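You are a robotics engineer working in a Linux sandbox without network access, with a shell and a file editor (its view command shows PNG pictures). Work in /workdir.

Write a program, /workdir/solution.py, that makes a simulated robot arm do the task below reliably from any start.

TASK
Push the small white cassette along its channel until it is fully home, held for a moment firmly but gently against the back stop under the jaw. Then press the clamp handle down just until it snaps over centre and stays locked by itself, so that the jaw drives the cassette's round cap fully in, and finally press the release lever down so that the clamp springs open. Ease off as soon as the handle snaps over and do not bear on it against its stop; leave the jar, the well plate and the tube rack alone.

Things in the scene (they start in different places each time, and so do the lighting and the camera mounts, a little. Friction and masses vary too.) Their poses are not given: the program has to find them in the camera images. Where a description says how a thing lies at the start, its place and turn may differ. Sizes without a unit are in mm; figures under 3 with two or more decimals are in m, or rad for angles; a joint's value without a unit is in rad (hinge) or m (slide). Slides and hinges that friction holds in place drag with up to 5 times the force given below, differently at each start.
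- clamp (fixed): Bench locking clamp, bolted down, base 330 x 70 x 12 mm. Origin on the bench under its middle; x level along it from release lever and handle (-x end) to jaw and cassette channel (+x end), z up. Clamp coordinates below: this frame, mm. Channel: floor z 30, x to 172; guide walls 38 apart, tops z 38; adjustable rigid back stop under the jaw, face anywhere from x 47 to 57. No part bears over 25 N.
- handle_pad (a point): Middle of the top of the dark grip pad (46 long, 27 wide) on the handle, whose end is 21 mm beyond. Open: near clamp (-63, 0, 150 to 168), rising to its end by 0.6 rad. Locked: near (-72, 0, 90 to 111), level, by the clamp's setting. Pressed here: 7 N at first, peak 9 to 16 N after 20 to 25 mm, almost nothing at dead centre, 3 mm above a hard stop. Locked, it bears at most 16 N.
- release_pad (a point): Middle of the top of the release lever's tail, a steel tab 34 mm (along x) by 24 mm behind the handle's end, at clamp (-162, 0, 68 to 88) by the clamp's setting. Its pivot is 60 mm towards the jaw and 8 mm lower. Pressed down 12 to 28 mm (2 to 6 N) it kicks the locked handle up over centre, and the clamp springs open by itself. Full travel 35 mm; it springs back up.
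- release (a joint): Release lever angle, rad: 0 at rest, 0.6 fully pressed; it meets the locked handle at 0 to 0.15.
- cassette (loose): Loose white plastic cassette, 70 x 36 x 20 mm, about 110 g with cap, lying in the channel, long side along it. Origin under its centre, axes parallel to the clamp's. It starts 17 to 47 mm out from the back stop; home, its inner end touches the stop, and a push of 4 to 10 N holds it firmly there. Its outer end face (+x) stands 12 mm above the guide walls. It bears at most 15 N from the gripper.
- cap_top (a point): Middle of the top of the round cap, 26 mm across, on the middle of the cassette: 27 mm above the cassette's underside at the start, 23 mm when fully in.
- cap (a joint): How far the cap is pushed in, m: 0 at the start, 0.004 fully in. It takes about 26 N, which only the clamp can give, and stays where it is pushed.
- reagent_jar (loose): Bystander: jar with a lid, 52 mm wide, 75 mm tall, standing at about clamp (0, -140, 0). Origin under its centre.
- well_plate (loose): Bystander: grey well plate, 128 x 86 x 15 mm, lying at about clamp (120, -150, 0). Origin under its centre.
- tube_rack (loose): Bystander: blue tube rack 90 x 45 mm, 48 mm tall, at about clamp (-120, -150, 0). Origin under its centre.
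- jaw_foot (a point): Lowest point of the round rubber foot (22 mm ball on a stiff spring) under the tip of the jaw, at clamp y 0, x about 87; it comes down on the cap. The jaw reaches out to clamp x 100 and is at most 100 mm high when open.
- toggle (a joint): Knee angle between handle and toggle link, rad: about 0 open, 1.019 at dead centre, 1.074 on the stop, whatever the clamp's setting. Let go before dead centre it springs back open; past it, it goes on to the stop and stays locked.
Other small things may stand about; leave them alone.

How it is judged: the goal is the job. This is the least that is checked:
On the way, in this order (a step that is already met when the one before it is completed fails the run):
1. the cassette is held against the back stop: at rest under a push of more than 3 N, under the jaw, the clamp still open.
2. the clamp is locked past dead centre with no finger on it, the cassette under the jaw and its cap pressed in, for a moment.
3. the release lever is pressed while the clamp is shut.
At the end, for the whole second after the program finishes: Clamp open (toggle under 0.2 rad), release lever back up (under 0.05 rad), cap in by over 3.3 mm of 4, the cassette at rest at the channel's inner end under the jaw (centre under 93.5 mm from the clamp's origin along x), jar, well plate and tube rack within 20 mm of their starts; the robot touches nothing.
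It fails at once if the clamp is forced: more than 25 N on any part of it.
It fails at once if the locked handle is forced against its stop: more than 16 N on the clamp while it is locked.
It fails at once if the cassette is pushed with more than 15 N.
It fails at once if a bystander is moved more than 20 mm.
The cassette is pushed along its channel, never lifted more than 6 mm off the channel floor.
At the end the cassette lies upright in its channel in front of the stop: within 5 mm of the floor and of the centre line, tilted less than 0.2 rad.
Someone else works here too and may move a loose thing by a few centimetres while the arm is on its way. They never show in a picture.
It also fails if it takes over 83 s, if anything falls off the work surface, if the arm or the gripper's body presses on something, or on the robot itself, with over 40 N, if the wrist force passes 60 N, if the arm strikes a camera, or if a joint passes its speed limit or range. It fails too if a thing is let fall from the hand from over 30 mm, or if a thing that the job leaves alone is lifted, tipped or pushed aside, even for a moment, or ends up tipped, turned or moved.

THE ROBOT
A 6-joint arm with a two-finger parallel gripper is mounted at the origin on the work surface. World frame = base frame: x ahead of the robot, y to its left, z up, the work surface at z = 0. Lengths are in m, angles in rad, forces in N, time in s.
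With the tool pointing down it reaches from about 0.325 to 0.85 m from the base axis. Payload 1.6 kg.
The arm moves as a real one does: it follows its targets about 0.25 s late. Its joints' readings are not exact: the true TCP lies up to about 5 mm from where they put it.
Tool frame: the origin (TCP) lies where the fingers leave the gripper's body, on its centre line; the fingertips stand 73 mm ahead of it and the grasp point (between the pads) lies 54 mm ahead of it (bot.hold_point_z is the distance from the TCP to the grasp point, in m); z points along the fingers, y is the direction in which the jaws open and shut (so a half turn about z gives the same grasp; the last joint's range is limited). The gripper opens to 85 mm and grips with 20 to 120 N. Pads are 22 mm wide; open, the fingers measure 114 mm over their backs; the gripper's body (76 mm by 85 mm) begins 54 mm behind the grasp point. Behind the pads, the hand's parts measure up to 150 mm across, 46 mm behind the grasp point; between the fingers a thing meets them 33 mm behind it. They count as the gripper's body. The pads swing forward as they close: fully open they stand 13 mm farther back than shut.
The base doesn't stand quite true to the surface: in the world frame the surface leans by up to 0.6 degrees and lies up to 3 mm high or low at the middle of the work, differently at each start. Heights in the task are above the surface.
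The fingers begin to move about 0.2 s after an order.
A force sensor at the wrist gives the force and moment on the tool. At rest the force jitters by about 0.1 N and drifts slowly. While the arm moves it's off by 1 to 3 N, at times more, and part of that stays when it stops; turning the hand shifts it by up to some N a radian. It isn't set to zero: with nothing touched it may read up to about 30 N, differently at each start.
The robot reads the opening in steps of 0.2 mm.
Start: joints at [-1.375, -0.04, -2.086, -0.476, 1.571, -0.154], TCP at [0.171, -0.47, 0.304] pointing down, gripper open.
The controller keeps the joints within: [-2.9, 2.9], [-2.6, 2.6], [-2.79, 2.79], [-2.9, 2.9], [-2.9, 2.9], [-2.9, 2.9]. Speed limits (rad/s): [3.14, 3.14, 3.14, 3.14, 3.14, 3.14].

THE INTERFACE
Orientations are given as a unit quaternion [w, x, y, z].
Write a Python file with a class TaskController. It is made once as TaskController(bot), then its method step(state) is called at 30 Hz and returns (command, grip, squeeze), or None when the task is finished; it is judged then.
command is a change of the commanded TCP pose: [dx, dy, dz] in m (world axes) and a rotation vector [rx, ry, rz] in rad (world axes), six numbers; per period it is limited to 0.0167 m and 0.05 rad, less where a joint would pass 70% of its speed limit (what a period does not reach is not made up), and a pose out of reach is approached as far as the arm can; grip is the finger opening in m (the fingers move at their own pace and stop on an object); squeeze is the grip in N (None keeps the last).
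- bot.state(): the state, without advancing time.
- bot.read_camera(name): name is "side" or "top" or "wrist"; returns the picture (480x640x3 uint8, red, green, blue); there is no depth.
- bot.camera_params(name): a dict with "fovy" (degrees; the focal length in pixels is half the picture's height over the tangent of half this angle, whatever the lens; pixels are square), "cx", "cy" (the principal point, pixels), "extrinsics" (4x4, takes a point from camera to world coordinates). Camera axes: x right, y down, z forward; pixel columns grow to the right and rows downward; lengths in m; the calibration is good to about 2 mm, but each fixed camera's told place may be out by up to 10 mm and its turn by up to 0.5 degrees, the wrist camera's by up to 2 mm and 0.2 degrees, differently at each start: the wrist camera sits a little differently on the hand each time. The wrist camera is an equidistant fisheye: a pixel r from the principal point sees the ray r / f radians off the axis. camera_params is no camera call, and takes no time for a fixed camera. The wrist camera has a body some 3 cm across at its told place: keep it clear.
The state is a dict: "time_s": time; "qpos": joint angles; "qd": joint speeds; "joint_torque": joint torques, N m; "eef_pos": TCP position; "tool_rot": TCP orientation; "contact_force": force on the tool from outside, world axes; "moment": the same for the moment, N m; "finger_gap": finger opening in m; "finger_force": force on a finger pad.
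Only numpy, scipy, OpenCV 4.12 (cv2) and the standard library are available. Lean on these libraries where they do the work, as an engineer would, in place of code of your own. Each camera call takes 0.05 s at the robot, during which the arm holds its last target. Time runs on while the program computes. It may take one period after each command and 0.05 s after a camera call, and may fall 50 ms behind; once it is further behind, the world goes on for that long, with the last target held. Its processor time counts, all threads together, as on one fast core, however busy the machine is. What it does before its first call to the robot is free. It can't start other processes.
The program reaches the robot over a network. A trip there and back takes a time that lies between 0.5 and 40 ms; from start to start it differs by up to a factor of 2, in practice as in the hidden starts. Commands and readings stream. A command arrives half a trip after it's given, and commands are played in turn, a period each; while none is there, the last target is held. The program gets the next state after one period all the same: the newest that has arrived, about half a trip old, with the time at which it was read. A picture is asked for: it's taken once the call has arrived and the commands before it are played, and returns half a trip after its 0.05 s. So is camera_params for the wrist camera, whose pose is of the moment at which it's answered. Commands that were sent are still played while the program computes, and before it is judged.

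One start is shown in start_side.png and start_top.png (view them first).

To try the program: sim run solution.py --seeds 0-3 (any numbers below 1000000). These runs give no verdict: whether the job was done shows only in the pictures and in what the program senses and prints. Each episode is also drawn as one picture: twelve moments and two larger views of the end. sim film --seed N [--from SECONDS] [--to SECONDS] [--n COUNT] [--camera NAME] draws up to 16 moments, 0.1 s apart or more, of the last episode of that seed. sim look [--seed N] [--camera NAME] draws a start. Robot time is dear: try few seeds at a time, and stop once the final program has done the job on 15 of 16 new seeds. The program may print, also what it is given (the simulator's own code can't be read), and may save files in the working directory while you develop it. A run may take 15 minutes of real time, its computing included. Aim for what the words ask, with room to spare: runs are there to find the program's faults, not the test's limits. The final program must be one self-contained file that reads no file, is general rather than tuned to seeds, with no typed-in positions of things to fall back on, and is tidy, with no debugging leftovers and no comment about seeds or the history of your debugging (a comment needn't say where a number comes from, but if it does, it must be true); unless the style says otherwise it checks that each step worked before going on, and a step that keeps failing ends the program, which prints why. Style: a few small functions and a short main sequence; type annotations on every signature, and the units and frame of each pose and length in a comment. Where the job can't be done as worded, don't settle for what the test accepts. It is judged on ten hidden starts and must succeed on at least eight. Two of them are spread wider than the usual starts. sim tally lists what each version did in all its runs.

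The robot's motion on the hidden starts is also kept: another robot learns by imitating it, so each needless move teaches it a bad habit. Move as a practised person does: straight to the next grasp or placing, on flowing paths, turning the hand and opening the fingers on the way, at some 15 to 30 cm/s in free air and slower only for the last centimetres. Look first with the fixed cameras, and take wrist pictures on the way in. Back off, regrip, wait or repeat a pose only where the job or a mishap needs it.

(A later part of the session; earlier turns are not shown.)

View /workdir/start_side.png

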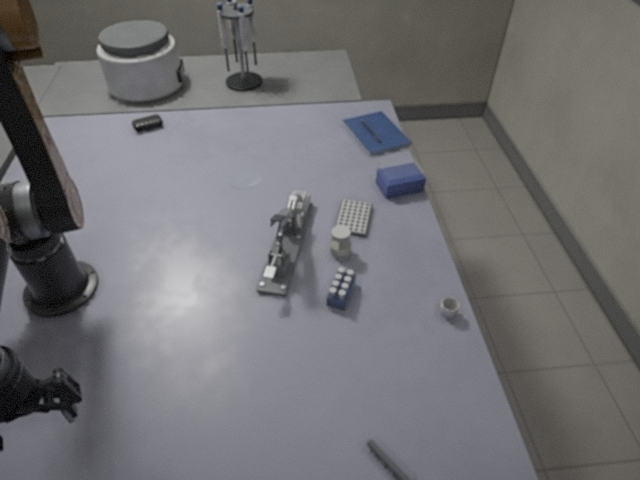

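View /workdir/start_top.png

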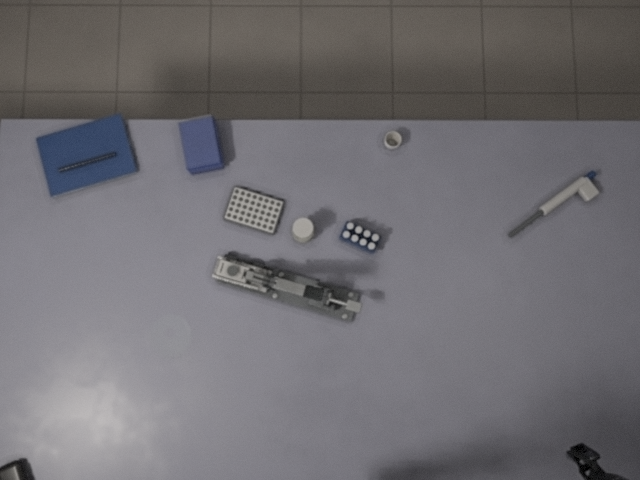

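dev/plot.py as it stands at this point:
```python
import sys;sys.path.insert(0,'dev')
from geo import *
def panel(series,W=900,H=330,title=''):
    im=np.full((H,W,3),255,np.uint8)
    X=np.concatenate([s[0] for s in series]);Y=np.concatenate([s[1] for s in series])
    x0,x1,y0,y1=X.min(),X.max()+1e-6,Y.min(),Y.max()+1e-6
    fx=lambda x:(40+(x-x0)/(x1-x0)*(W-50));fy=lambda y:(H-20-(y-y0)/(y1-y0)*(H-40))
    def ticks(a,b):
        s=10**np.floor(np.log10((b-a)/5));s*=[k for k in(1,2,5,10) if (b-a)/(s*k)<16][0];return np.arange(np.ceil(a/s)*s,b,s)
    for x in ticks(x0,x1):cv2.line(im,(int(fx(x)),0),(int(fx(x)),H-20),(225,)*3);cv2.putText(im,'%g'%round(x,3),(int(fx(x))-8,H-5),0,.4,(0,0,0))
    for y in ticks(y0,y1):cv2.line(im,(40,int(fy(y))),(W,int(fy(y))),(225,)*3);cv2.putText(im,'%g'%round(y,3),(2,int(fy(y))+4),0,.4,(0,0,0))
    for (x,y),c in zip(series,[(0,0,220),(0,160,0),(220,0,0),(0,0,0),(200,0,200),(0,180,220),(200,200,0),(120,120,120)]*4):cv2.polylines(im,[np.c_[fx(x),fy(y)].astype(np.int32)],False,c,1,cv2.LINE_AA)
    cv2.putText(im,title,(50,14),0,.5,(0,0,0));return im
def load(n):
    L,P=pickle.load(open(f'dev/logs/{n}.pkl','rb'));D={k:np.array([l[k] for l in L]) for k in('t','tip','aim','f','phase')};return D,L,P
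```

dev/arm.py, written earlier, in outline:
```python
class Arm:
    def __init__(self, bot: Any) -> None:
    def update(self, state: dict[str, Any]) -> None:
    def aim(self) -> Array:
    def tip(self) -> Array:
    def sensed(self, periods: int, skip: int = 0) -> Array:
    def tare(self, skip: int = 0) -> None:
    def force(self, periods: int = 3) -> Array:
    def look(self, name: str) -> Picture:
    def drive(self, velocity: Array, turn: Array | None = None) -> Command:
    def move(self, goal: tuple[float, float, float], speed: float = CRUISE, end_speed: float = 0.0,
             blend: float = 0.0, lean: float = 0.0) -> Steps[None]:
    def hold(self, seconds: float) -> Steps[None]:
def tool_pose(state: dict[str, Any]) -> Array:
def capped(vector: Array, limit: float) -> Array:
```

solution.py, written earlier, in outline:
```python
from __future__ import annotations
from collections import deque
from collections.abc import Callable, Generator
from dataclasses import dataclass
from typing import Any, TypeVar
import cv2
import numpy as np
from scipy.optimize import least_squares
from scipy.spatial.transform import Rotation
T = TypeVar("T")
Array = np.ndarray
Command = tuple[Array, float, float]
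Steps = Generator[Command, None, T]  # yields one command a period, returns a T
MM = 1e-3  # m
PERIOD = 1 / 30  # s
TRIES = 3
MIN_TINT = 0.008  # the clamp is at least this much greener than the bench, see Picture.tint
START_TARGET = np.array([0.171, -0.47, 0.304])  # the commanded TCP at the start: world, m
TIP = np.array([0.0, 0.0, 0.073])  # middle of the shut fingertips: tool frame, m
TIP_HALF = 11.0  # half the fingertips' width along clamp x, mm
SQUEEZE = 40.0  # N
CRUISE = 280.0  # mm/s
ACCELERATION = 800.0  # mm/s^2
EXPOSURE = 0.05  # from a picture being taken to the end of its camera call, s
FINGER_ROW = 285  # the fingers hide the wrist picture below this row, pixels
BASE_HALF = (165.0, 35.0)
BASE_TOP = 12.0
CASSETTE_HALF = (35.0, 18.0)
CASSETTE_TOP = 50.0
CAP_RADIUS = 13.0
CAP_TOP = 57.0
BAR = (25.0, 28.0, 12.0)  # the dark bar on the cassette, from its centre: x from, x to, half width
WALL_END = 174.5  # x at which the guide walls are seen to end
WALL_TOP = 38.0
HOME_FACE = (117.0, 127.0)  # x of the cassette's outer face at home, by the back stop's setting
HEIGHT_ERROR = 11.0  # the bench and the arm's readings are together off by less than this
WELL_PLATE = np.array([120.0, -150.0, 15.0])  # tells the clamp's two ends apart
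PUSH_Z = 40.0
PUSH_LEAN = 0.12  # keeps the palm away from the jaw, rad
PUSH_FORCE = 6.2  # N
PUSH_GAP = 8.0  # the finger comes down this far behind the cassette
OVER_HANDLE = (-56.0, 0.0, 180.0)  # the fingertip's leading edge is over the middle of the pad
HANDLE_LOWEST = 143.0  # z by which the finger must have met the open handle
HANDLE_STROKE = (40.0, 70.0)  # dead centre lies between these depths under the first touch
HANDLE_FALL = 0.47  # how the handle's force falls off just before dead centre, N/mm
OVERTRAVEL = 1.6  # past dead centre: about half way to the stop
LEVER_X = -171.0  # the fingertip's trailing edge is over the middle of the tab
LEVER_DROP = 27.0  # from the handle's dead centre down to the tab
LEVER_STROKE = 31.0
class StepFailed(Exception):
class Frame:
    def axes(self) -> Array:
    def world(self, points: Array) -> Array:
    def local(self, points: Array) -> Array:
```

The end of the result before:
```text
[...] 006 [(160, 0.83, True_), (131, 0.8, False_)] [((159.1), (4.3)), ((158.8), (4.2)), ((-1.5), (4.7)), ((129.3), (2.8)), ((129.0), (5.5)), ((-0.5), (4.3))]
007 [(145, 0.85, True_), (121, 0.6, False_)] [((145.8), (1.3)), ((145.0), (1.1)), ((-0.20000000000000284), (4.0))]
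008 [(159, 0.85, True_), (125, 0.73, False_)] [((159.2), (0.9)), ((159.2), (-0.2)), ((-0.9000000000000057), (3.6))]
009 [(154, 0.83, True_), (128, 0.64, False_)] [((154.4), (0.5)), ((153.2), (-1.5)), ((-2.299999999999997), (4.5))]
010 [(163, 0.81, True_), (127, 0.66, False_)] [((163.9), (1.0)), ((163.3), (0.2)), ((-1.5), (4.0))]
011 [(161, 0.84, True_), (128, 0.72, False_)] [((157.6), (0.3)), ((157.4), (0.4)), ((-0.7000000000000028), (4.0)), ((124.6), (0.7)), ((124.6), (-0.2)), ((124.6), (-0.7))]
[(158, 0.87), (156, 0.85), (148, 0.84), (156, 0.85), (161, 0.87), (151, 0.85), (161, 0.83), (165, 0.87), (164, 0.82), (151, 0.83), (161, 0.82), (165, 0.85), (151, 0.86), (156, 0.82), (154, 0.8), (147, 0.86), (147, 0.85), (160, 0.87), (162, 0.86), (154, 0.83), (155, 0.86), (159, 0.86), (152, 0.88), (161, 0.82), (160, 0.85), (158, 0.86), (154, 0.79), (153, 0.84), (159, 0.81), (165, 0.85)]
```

```bash
cd /workdir; sim run solution.py --seeds 2004 | grep -v drawn; sim run solution.py --seeds 3000-3007 | grep -v drawn
```

```text
seed 2004: ran (18.07 s, 0.11 s of it while the program computed)
  peaks (forces smoothed over 0.04 s; joint_speed as a share of its limit): {'wrist_N': 13.47, 'joint_speed': 0.25}
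  printed:
    Cassette held with 7.4 N, its outer face at clamp x 124 mm.
    Clamp locked after a stroke of 55 mm.
    Clamp open again: done.
1 run
seed 3000: ran (18.32 s, 0.12 s of it while the program computed)
  peaks (forces smoothed over 0.04 s; joint_speed as a share of its limit): {'wrist_N': 12.62, 'joint_speed': 0.36}
  printed:
    Cassette held with 9.0 N, its outer face at clamp x 122 mm.
    Clamp locked after a stroke of 56 mm.
    Clamp open again: done.
seed 3001: ran (19.62 s, 0.11 s of it while the program computed)
  peaks (forces smoothed over 0.04 s; joint_speed as a share of its limit): {'wrist_N': 11.54, 'joint_speed': 0.28}
  printed:
    Cassette held with 7.4 N, its outer face at clamp x 118 mm.
    Clamp locked after a stroke of 57 mm.
    Clamp open again: done.
seed 3002: ran (19.12 s, 0.12 s of it while the program computed)
  peaks (forces smoothed over 0.04 s; joint_speed as a share of its limit): {'wrist_N': 10.49, 'joint_speed': 0.3}
  printed:
    Cassette held with 8.7 N, its outer face at clamp x 120 mm.
    Clamp locked after a stroke of 61 mm.
    Clamp open again: done.
seed 3003: ran (19.48 s, 0.12 s of it while the program computed)
  peaks (forces smoothed over 0.04 s; joint_speed as a share of its limit): {'wrist_N': 11.26, 'joint_speed': 0.3}
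  printed:
    Cassette held with 8.5 N, its outer face at clamp x 119 mm.
    Clamp locked after a stroke of 61 mm.
    Clamp open again: done.
seed 3004: ran (19.37 s, 0.11 s of it while the program computed)
  peaks (forces smoothed over 0.04 s; joint_speed as a share of its limit): {'wrist_N': 12.44, 'joint_speed': 0.29}
  printed:
    Cassette held with 8.8 N, its outer face at clamp x 120 mm.
    Clamp locked after a stroke of 56 mm.
    Clamp open again: done.
seed 3005: ran (18.1 s, 0.11 s of it while the program computed)
  peaks (forces smoothed over 0.04 s; joint_speed as a share of its limit): {'wrist_N': 11.03, 'joint_speed': 0.25}
  printed:
    Cassette held with 7.3 N, its outer face at clamp x 126 mm.
    Clamp locked after a stroke of 60 mm.
    Clamp open again: done.
seed 3006: ran (19.17 s, 0.11 s of it while the program computed)
  peaks (forces smoothed over 0.04 s; joint_speed as a share of its limit): {'wrist_N': 11.69, 'joint_speed': 0.29}
  printed:
    Cassette held with 7.6 N, its outer face at clamp x 120 mm.
    Clamp locked after a stroke of 58 mm.
    Clamp open again: done.
seed 3007: ran (18.03 s, 0.08 s of it while the program computed)
  peaks (forces smoothed over 0.04 s; joint_speed as a share of its limit): {'wrist_N': 10.81, 'joint_speed': 0.32}
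  printed:
    Cassette held with 9.1 N, its outer face at clamp x 122 mm.
    Clamp locked after a stroke of 61 mm.
    Clamp open again: done.
8 run
```

```bash
cd /workdir; sim run solution.py --seeds 3008-3015 | grep -v drawn; sim tally; python3 - <<'E'
import cv2,glob,numpy as np
o=[]
for s in range(3000,3016):
    im=cv2.imread(sorted(glob.glob(f'/workdir/pics/film_*_{s}.png'))[-1])[675+80:675+370,600+160:600+500]
    im=cv2.resize(im,None,fx=1.45,fy=1.45,interpolation=cv2.INTER_CUBIC);cv2.putText(im,str(s),(5,18),0,.6,(0,255,255));o.append(im)
cv2.imwrite('/workdir/z.png',np.vstack([np.hstack(o[i:i+4]) for i in range(0,16,4)]))
E
```

View /workdir/z.png

```text
seed 3008: ran (19.56 s, 0.11 s of it while the program computed)
  peaks (forces smoothed over 0.04 s; joint_speed as a share of its limit): {'wrist_N': 11.17, 'joint_speed': 0.27}
  printed:
    Cassette held with 8.5 N, its outer face at clamp x 120 mm.
    Clamp locked after a stroke of 61 mm.
    Clamp open again: done.
seed 3009: ran (18.69 s, 0.11 s of it while the program computed)
  peaks (forces smoothed over 0.04 s; joint_speed as a share of its limit): {'wrist_N': 11.4, 'joint_speed': 0.29}
  printed:
    Cassette held with 7.0 N, its outer face at clamp x 120 mm.
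    Clamp locked after a stroke of 59 mm.
    Clamp open again: done.
seed 3010: ran (18.21 s, 0.12 s of it while the program computed)
  peaks (forces smoothed over 0.04 s; joint_speed as a share of its limit): {'wrist_N': 11.92, 'joint_speed': 0.35}
  printed:
    Cassette held with 8.7 N, its outer face at clamp x 123 mm.
    Clamp locked after a stroke of 57 mm.
    Clamp open again: done.
seed 3011: ran (17.72 s, 0.12 s of it while the program computed)
  peaks (forces smoothed over 0.04 s; joint_speed as a share of its limit): {'wrist_N': 12.91, 'joint_speed': 0.28}
  printed:
    Cassette held with 8.4 N, its outer face at clamp x 125 mm.
    Clamp locked after a stroke of 56 mm.
    Clamp open again: done.
seed 3012: ran (17.77 s, 0.11 s of it while the program computed)
  peaks (forces smoothed over 0.04 s; joint_speed as a share of its limit): {'wrist_N': 11.38, 'joint_speed': 0.31}
  printed:
    Cassette held with 8.1 N, its outer face at clamp x 126 mm.
    Clamp locked after a stroke of 60 mm.
    Clamp open again: done.
seed 3013: ran (18.05 s, 0.1 s of it while the program computed)
  peaks (forces smoothed over 0.04 s; joint_speed as a share of its limit): {'wrist_N': 11.81, 'joint_speed': 0.29}
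  printed:
    Cassette held with 7.2 N, its outer face at clamp x 125 mm.
    Clamp locked after a stroke of 56 mm.
    Clamp open again: done.
seed 3014: ran (19.43 s, 0.09 s of it while the program computed)
  peaks (forces smoothed over 0.04 s; joint_speed as a share of its limit): {'wrist_N': 10.68, 'joint_speed': 0.3}
  printed:
    Cassette held with 7.9 N, its outer face at clamp x 120 mm.
    Clamp locked after a stroke of 60 mm.
    Clamp open again: done.
seed 3015: ran (18.02 s, 0.11 s of it while the program computed)
  peaks (forces smoothed over 0.04 s; joint_speed as a share of its limit): {'wrist_N': 11.14, 'joint_speed': 0.29}
  printed:
    Cassette held with 7.4 N, its outer face at clamp x 123 mm.
    Clamp locked after a stroke of 59 mm.
    Clamp open again: done.
8 run
version 1, dev/dump.py: 1 runs, on seeds 0; peak wrist force 0 N, highest fall 0 mm, largest shift of a thing to be left alone 0 mm
version 2, dev/survey.py: 1 runs, on seeds 0; peak wrist force 1 N, highest fall 0 mm, largest shift of a thing to be left alone 0 mm
version 3, dev/run.py: 1 runs, on seeds 0; peak wrist force 16 N, highest fall 2 mm, largest shift of a thing to be left alone 0 mm
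version 4, dev/run.py: 2 runs, on seeds 1-2; peak wrist force 20 N, highest fall 0 mm, largest shift of a thing to be left alone 0 mm
version 5, dev/run.py: 2 runs, on seeds 3-4; peak wrist force 12 N, highest fall 0 mm, largest shift of a thing to be left alone 0 mm
version 6, dev/runf.py: 1 runs, on seeds 5; peak wrist force 22 N, highest fall 0 mm, largest shift of a thing to be left alone 0 mm
version 7, dev/runf.py: 1 runs, on seeds 6; peak wrist force 12 N, highest fall 0 mm, largest shift of a thing to be left alone 0 mm
version 8, dev/run.py: 4 runs, on seeds 7-10; peak wrist force 13 N, highest fall 0 mm, largest shift of a thing to be left alone 0 mm
version 9, dev/jam.py: 1 runs, on seeds 11; peak wrist force 11 N, highest fall 0 mm, largest shift of a thing to be left alone 0 mm
version 10, solution.py: 8 runs, on seeds 2000-2007; peak wrist force 12 N, highest fall 0 mm, largest shift of a thing to be left alone 0 mm
version 11, dev/run.py: 1 runs, on seeds 2004; peak wrist force 7 N, highest fall 0 mm, largest shift of a thing to be left alone 0 mm
version 12, solution.py as it stands: 17 runs, on seeds 2004,3000-3015; peak wrist force 14 N, highest fall 0 mm, largest shift of a thing to be left alone 0 mm
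```

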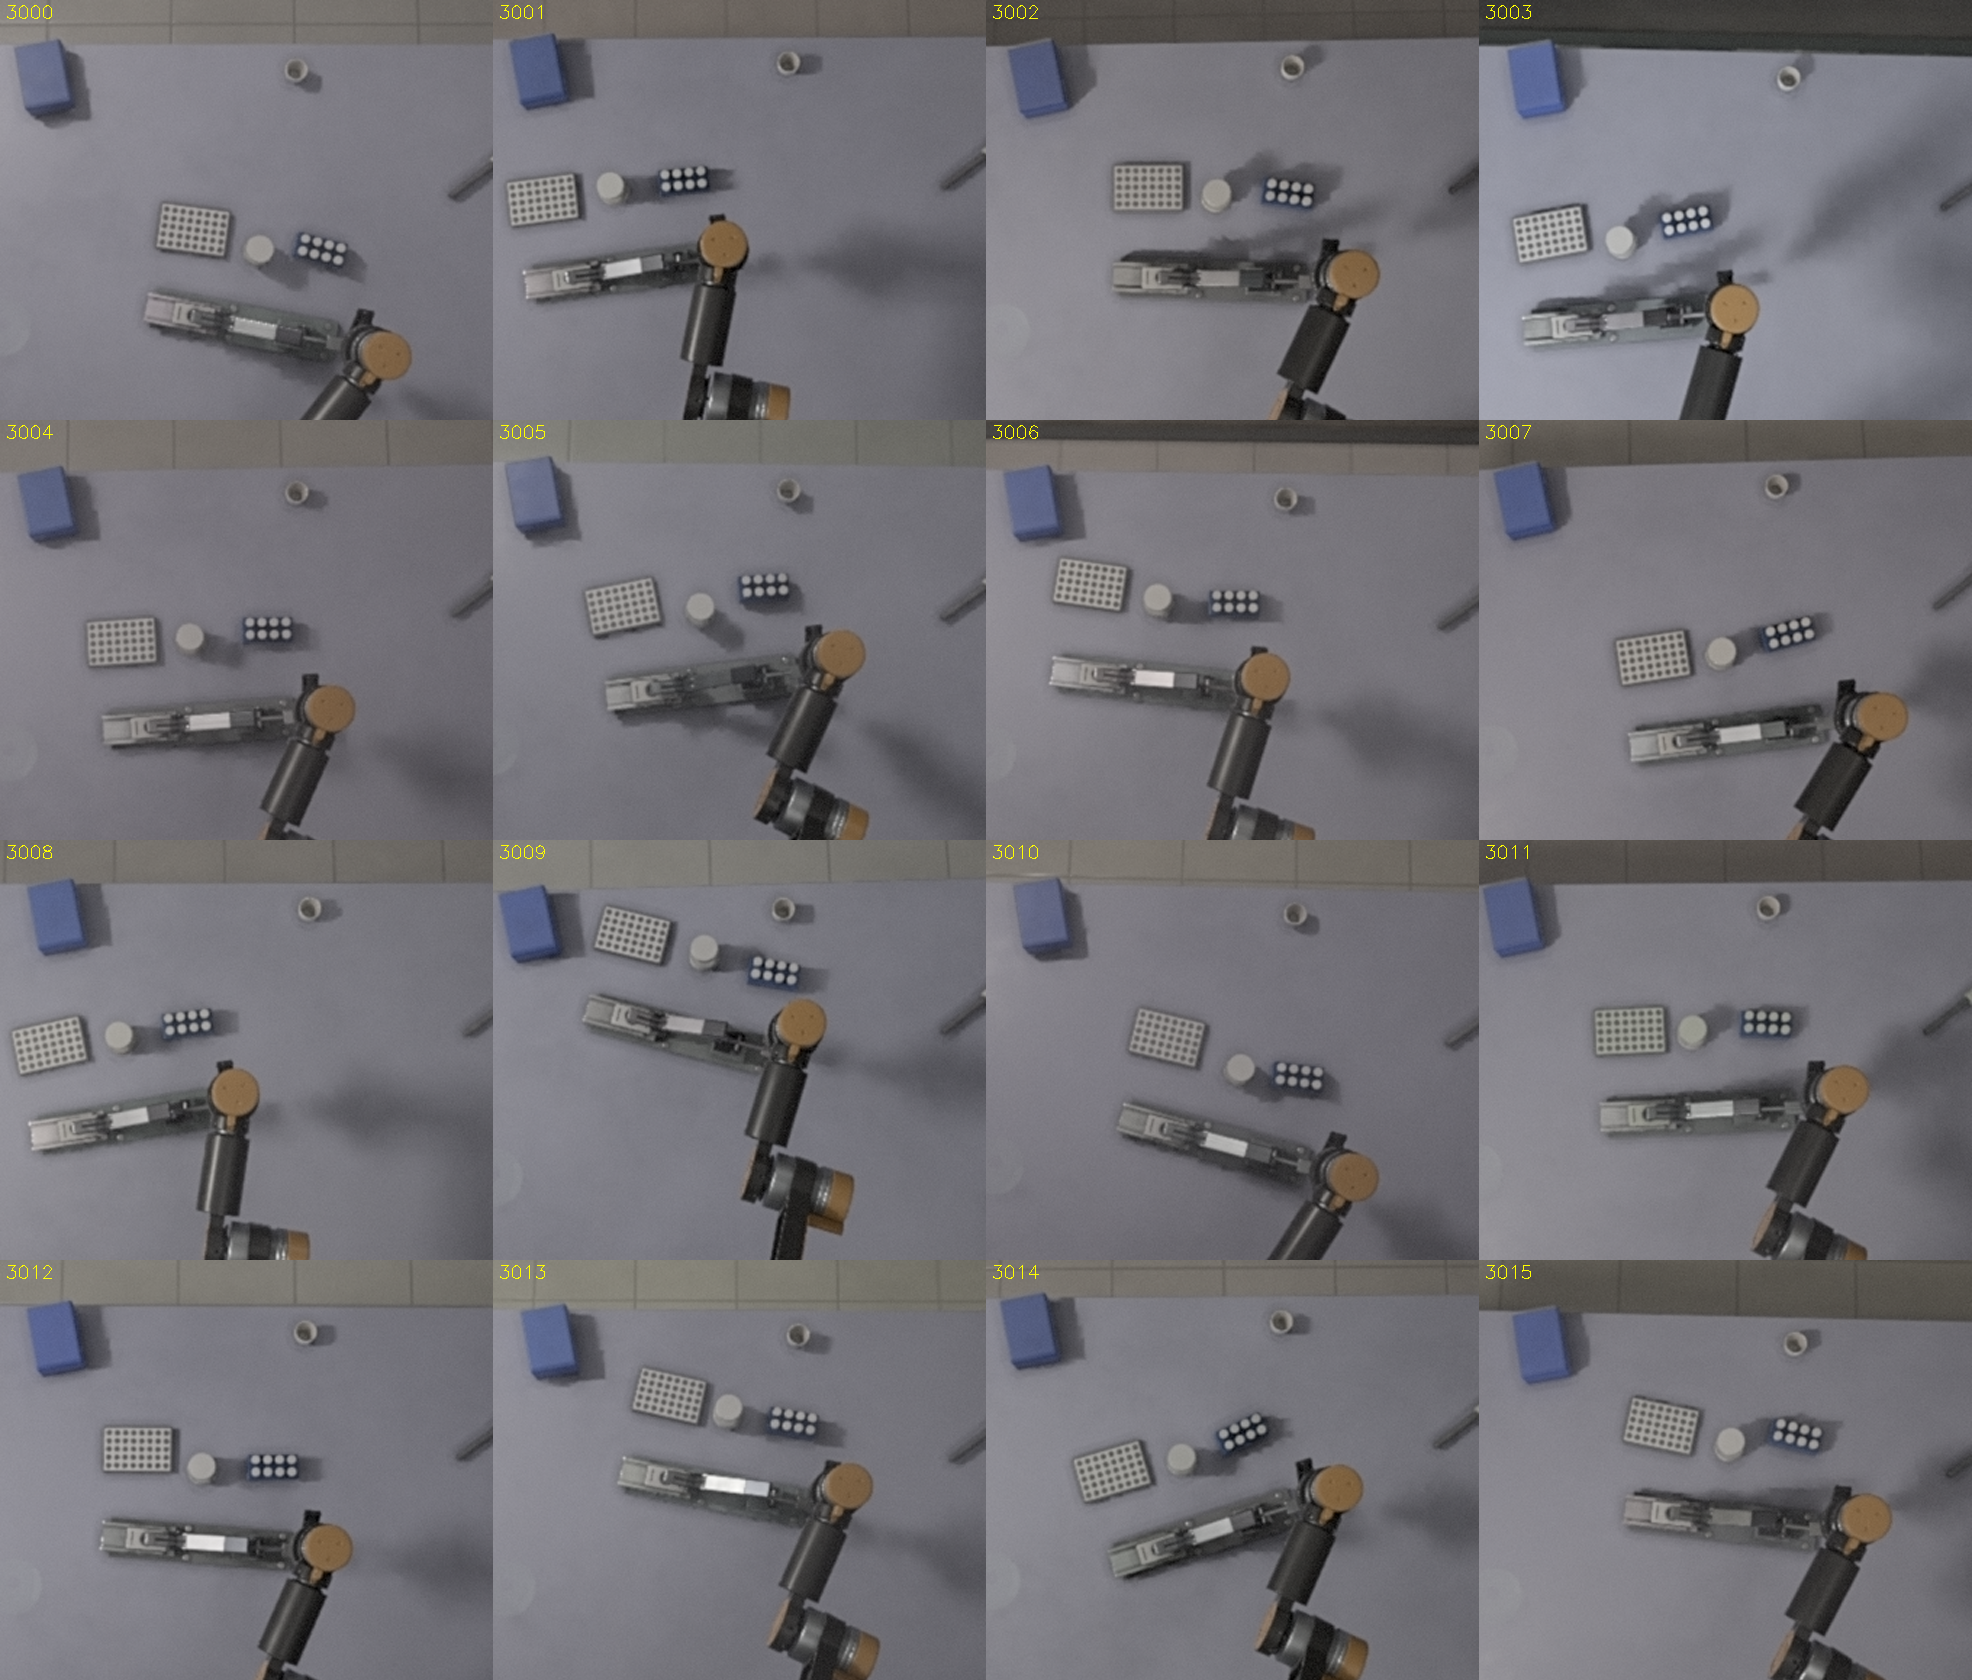

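```bash
cd /workdir; cat > dev/t12.py <<'E'
import sys;sys.path.insert(0,'dev');sys.path.insert(0,'.')
from plot import *
from solution import *
for n in ['%03d'%i for i in (2,3,4,7,8,9,10)]:
    D,L,P=load(n);T=[Picture(p['rgb'],p['params'],p['pose'],False) for p in P if p['name']=='top'];c=find_clamp(T[0])
    x0=c.local(match_cassette(T[1],c,5.)[0].origin)[0]
    pr=lambda t,d:t.sample(t.brightness(),c.world(grid(np.arange(x0+20,x0+40,.25)+d,np.arange(-10.,11),50.))).mean(0)
    ds=np.arange(-4,4,.1);print(n,round(ds[np.argmax([np.corrcoef(pr(T[1],0),pr(T[-1],d))[0,1] for d in ds])],1))
E
python3 dev/t12.py; sim film --seed 3014 --from 10.5 --to 19 --n 12 --camera side; grep -n -i -e seed -e DEV -e 'open(' solution.py; rm -rf __pycache__
```

```text
002 1.6
003 1.1
004 -0.5
007 1.0
008 -0.2
009 -0.7
010 -0.1
picture: /workdir/pics/part_2_3014.png
```

```bash
cd /workdir; (cat solution.py; cat <<'E'

def peek(arm,tag):
    yield from arm.move((arm.aim[0],0,200.),end_speed=200,blend=10) if tag=='after' else arm.hold(0)
    yield from arm.move((170.,0,190. if tag=='after' else 80.),lean=PUSH_LEAN,blend=10,end_speed=100)
    yield from arm.move((180.,0,70.),lean=PUSH_LEAN); yield from arm.hold(.7)
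    for i in range(2):
        w=arm.look('wrist');k=fit_cassette(w,match_cassette(w,C[0],10.)[0]);print(tag,k and C[0].local(k.origin).round(2),arm.tip.round(1))
        yield from arm.hold(.1)
    np.save(f'/workdir/dev/{tag}.npy',w.rgb)
C=[]
def job(arm):
    opened=locate_clamp(arm);seen=arm.clamp
    yield from push_cassette(arm); C.append(arm.clamp)
    yield from peek(arm,'before')
    yield from reach_handle(arm)
    d=yield from lock_clamp(arm)
    yield from release_clamp(arm,d,opened,seen)
    arm.clamp=C[0]
    yield from peek(arm,'after')
E
) > dev/peek.py; sim run dev/peek.py --seeds 2; python3 -c "
import numpy as np,cv2
cv2.imwrite('z.png',np.hstack([cv2.resize(np.load(f'dev/{t}.npy')[0:240,260:440,::-1],None,fx=4,fy=4,interpolation=cv2.INTER_CUBIC) for t in('before','after')]))"
```

View /workdir/z.png

View /workdir/pics/part_2_3014.png

```text
seed 2: ran (23.87 s, 0.11 s of it while the program computed)
  peaks (forces smoothed over 0.04 s; joint_speed as a share of its limit): {'wrist_N': 11.71, 'joint_speed': 0.34}
  printed:
    Cassette held with 7.9 N, its outer face at clamp x 123 mm.
    before [90.03 -0.52  1.81] [179.8  -0.2  70.1]
    before [90.09 -0.51  1.71] [179.8  -0.2  70.1]
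    Clamp locked after a stroke of 58 mm.
    after [89.82 -0.61  1.18] [180.   -0.2  70.1]
    after [89.74 -0.5   0.42] [180.   -0.2  70. ]
seed 2 drawn, picture: /workdir/pics/film_41_2.png
1 run
```

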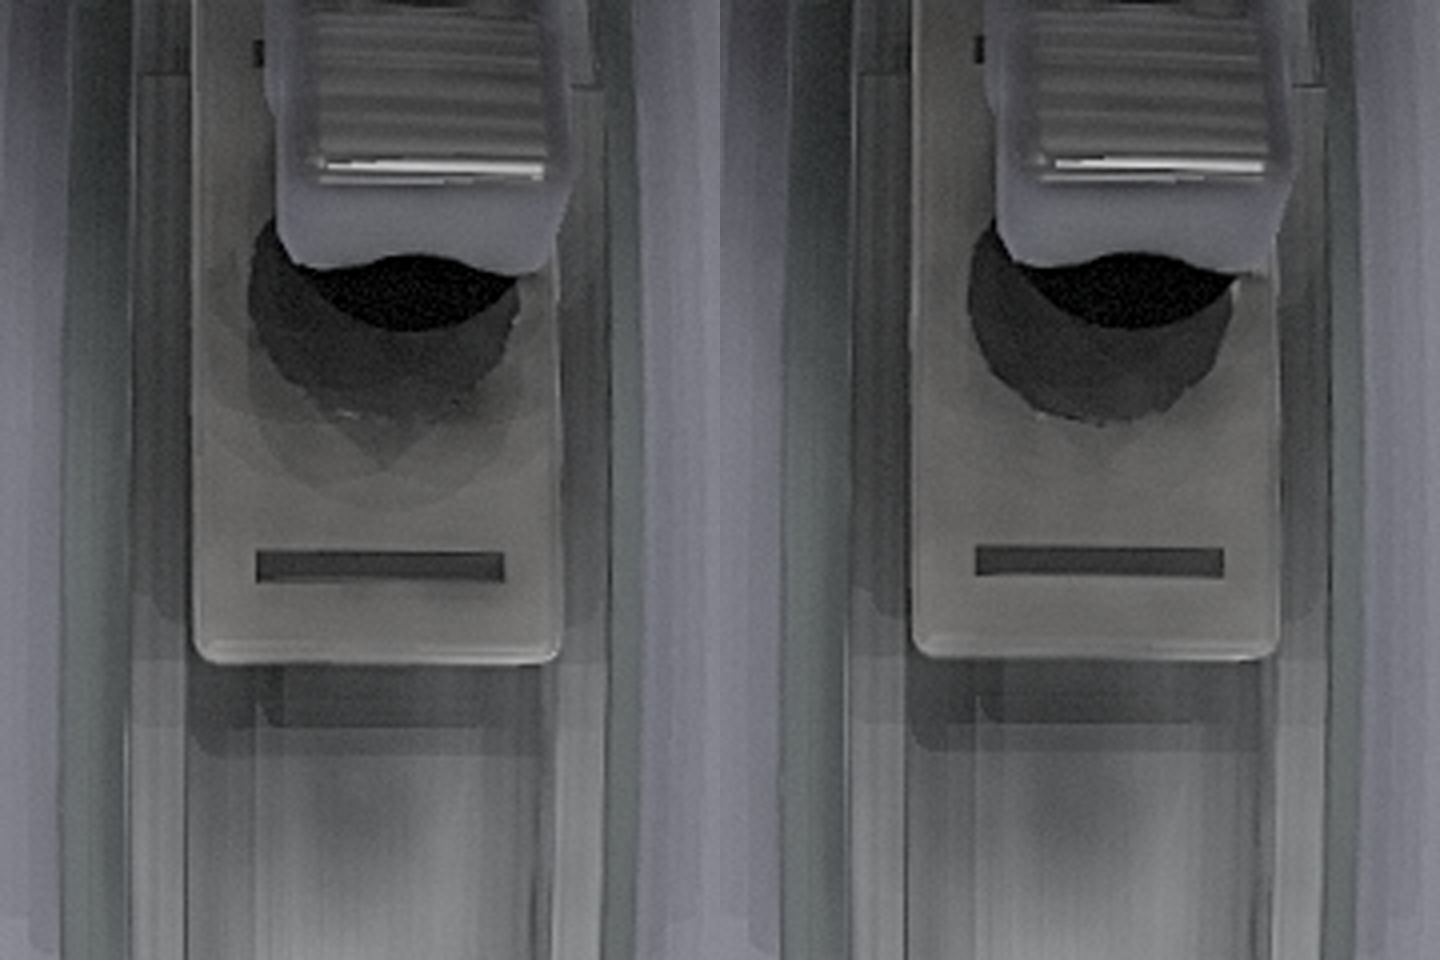

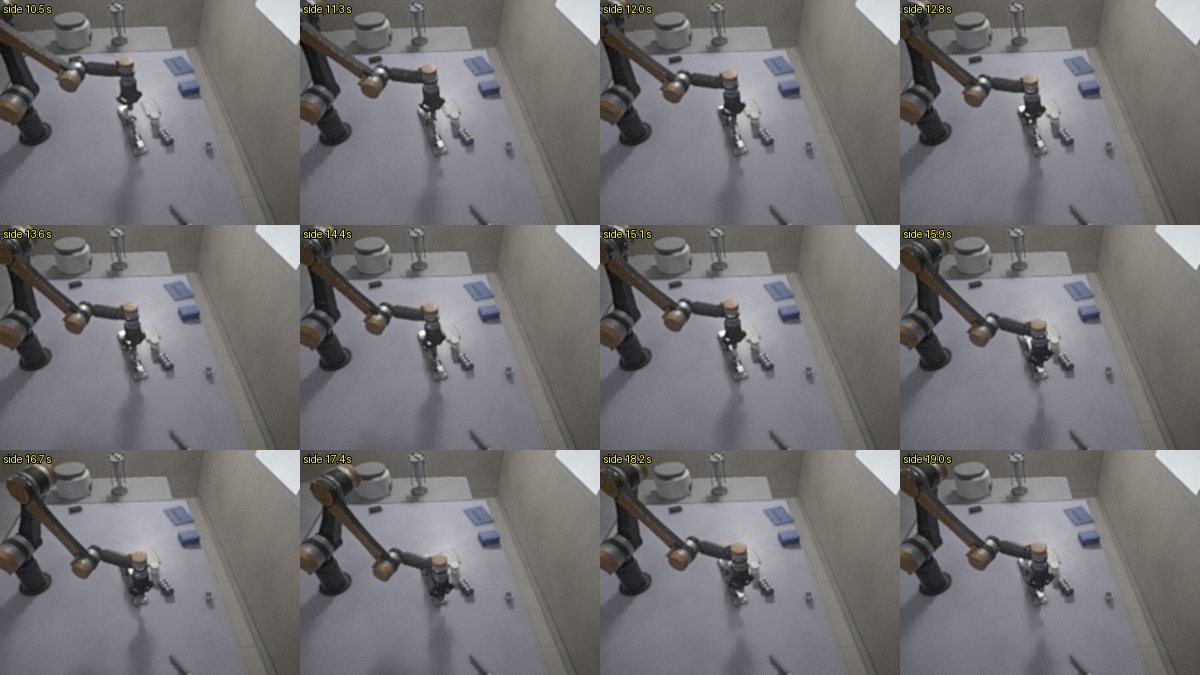

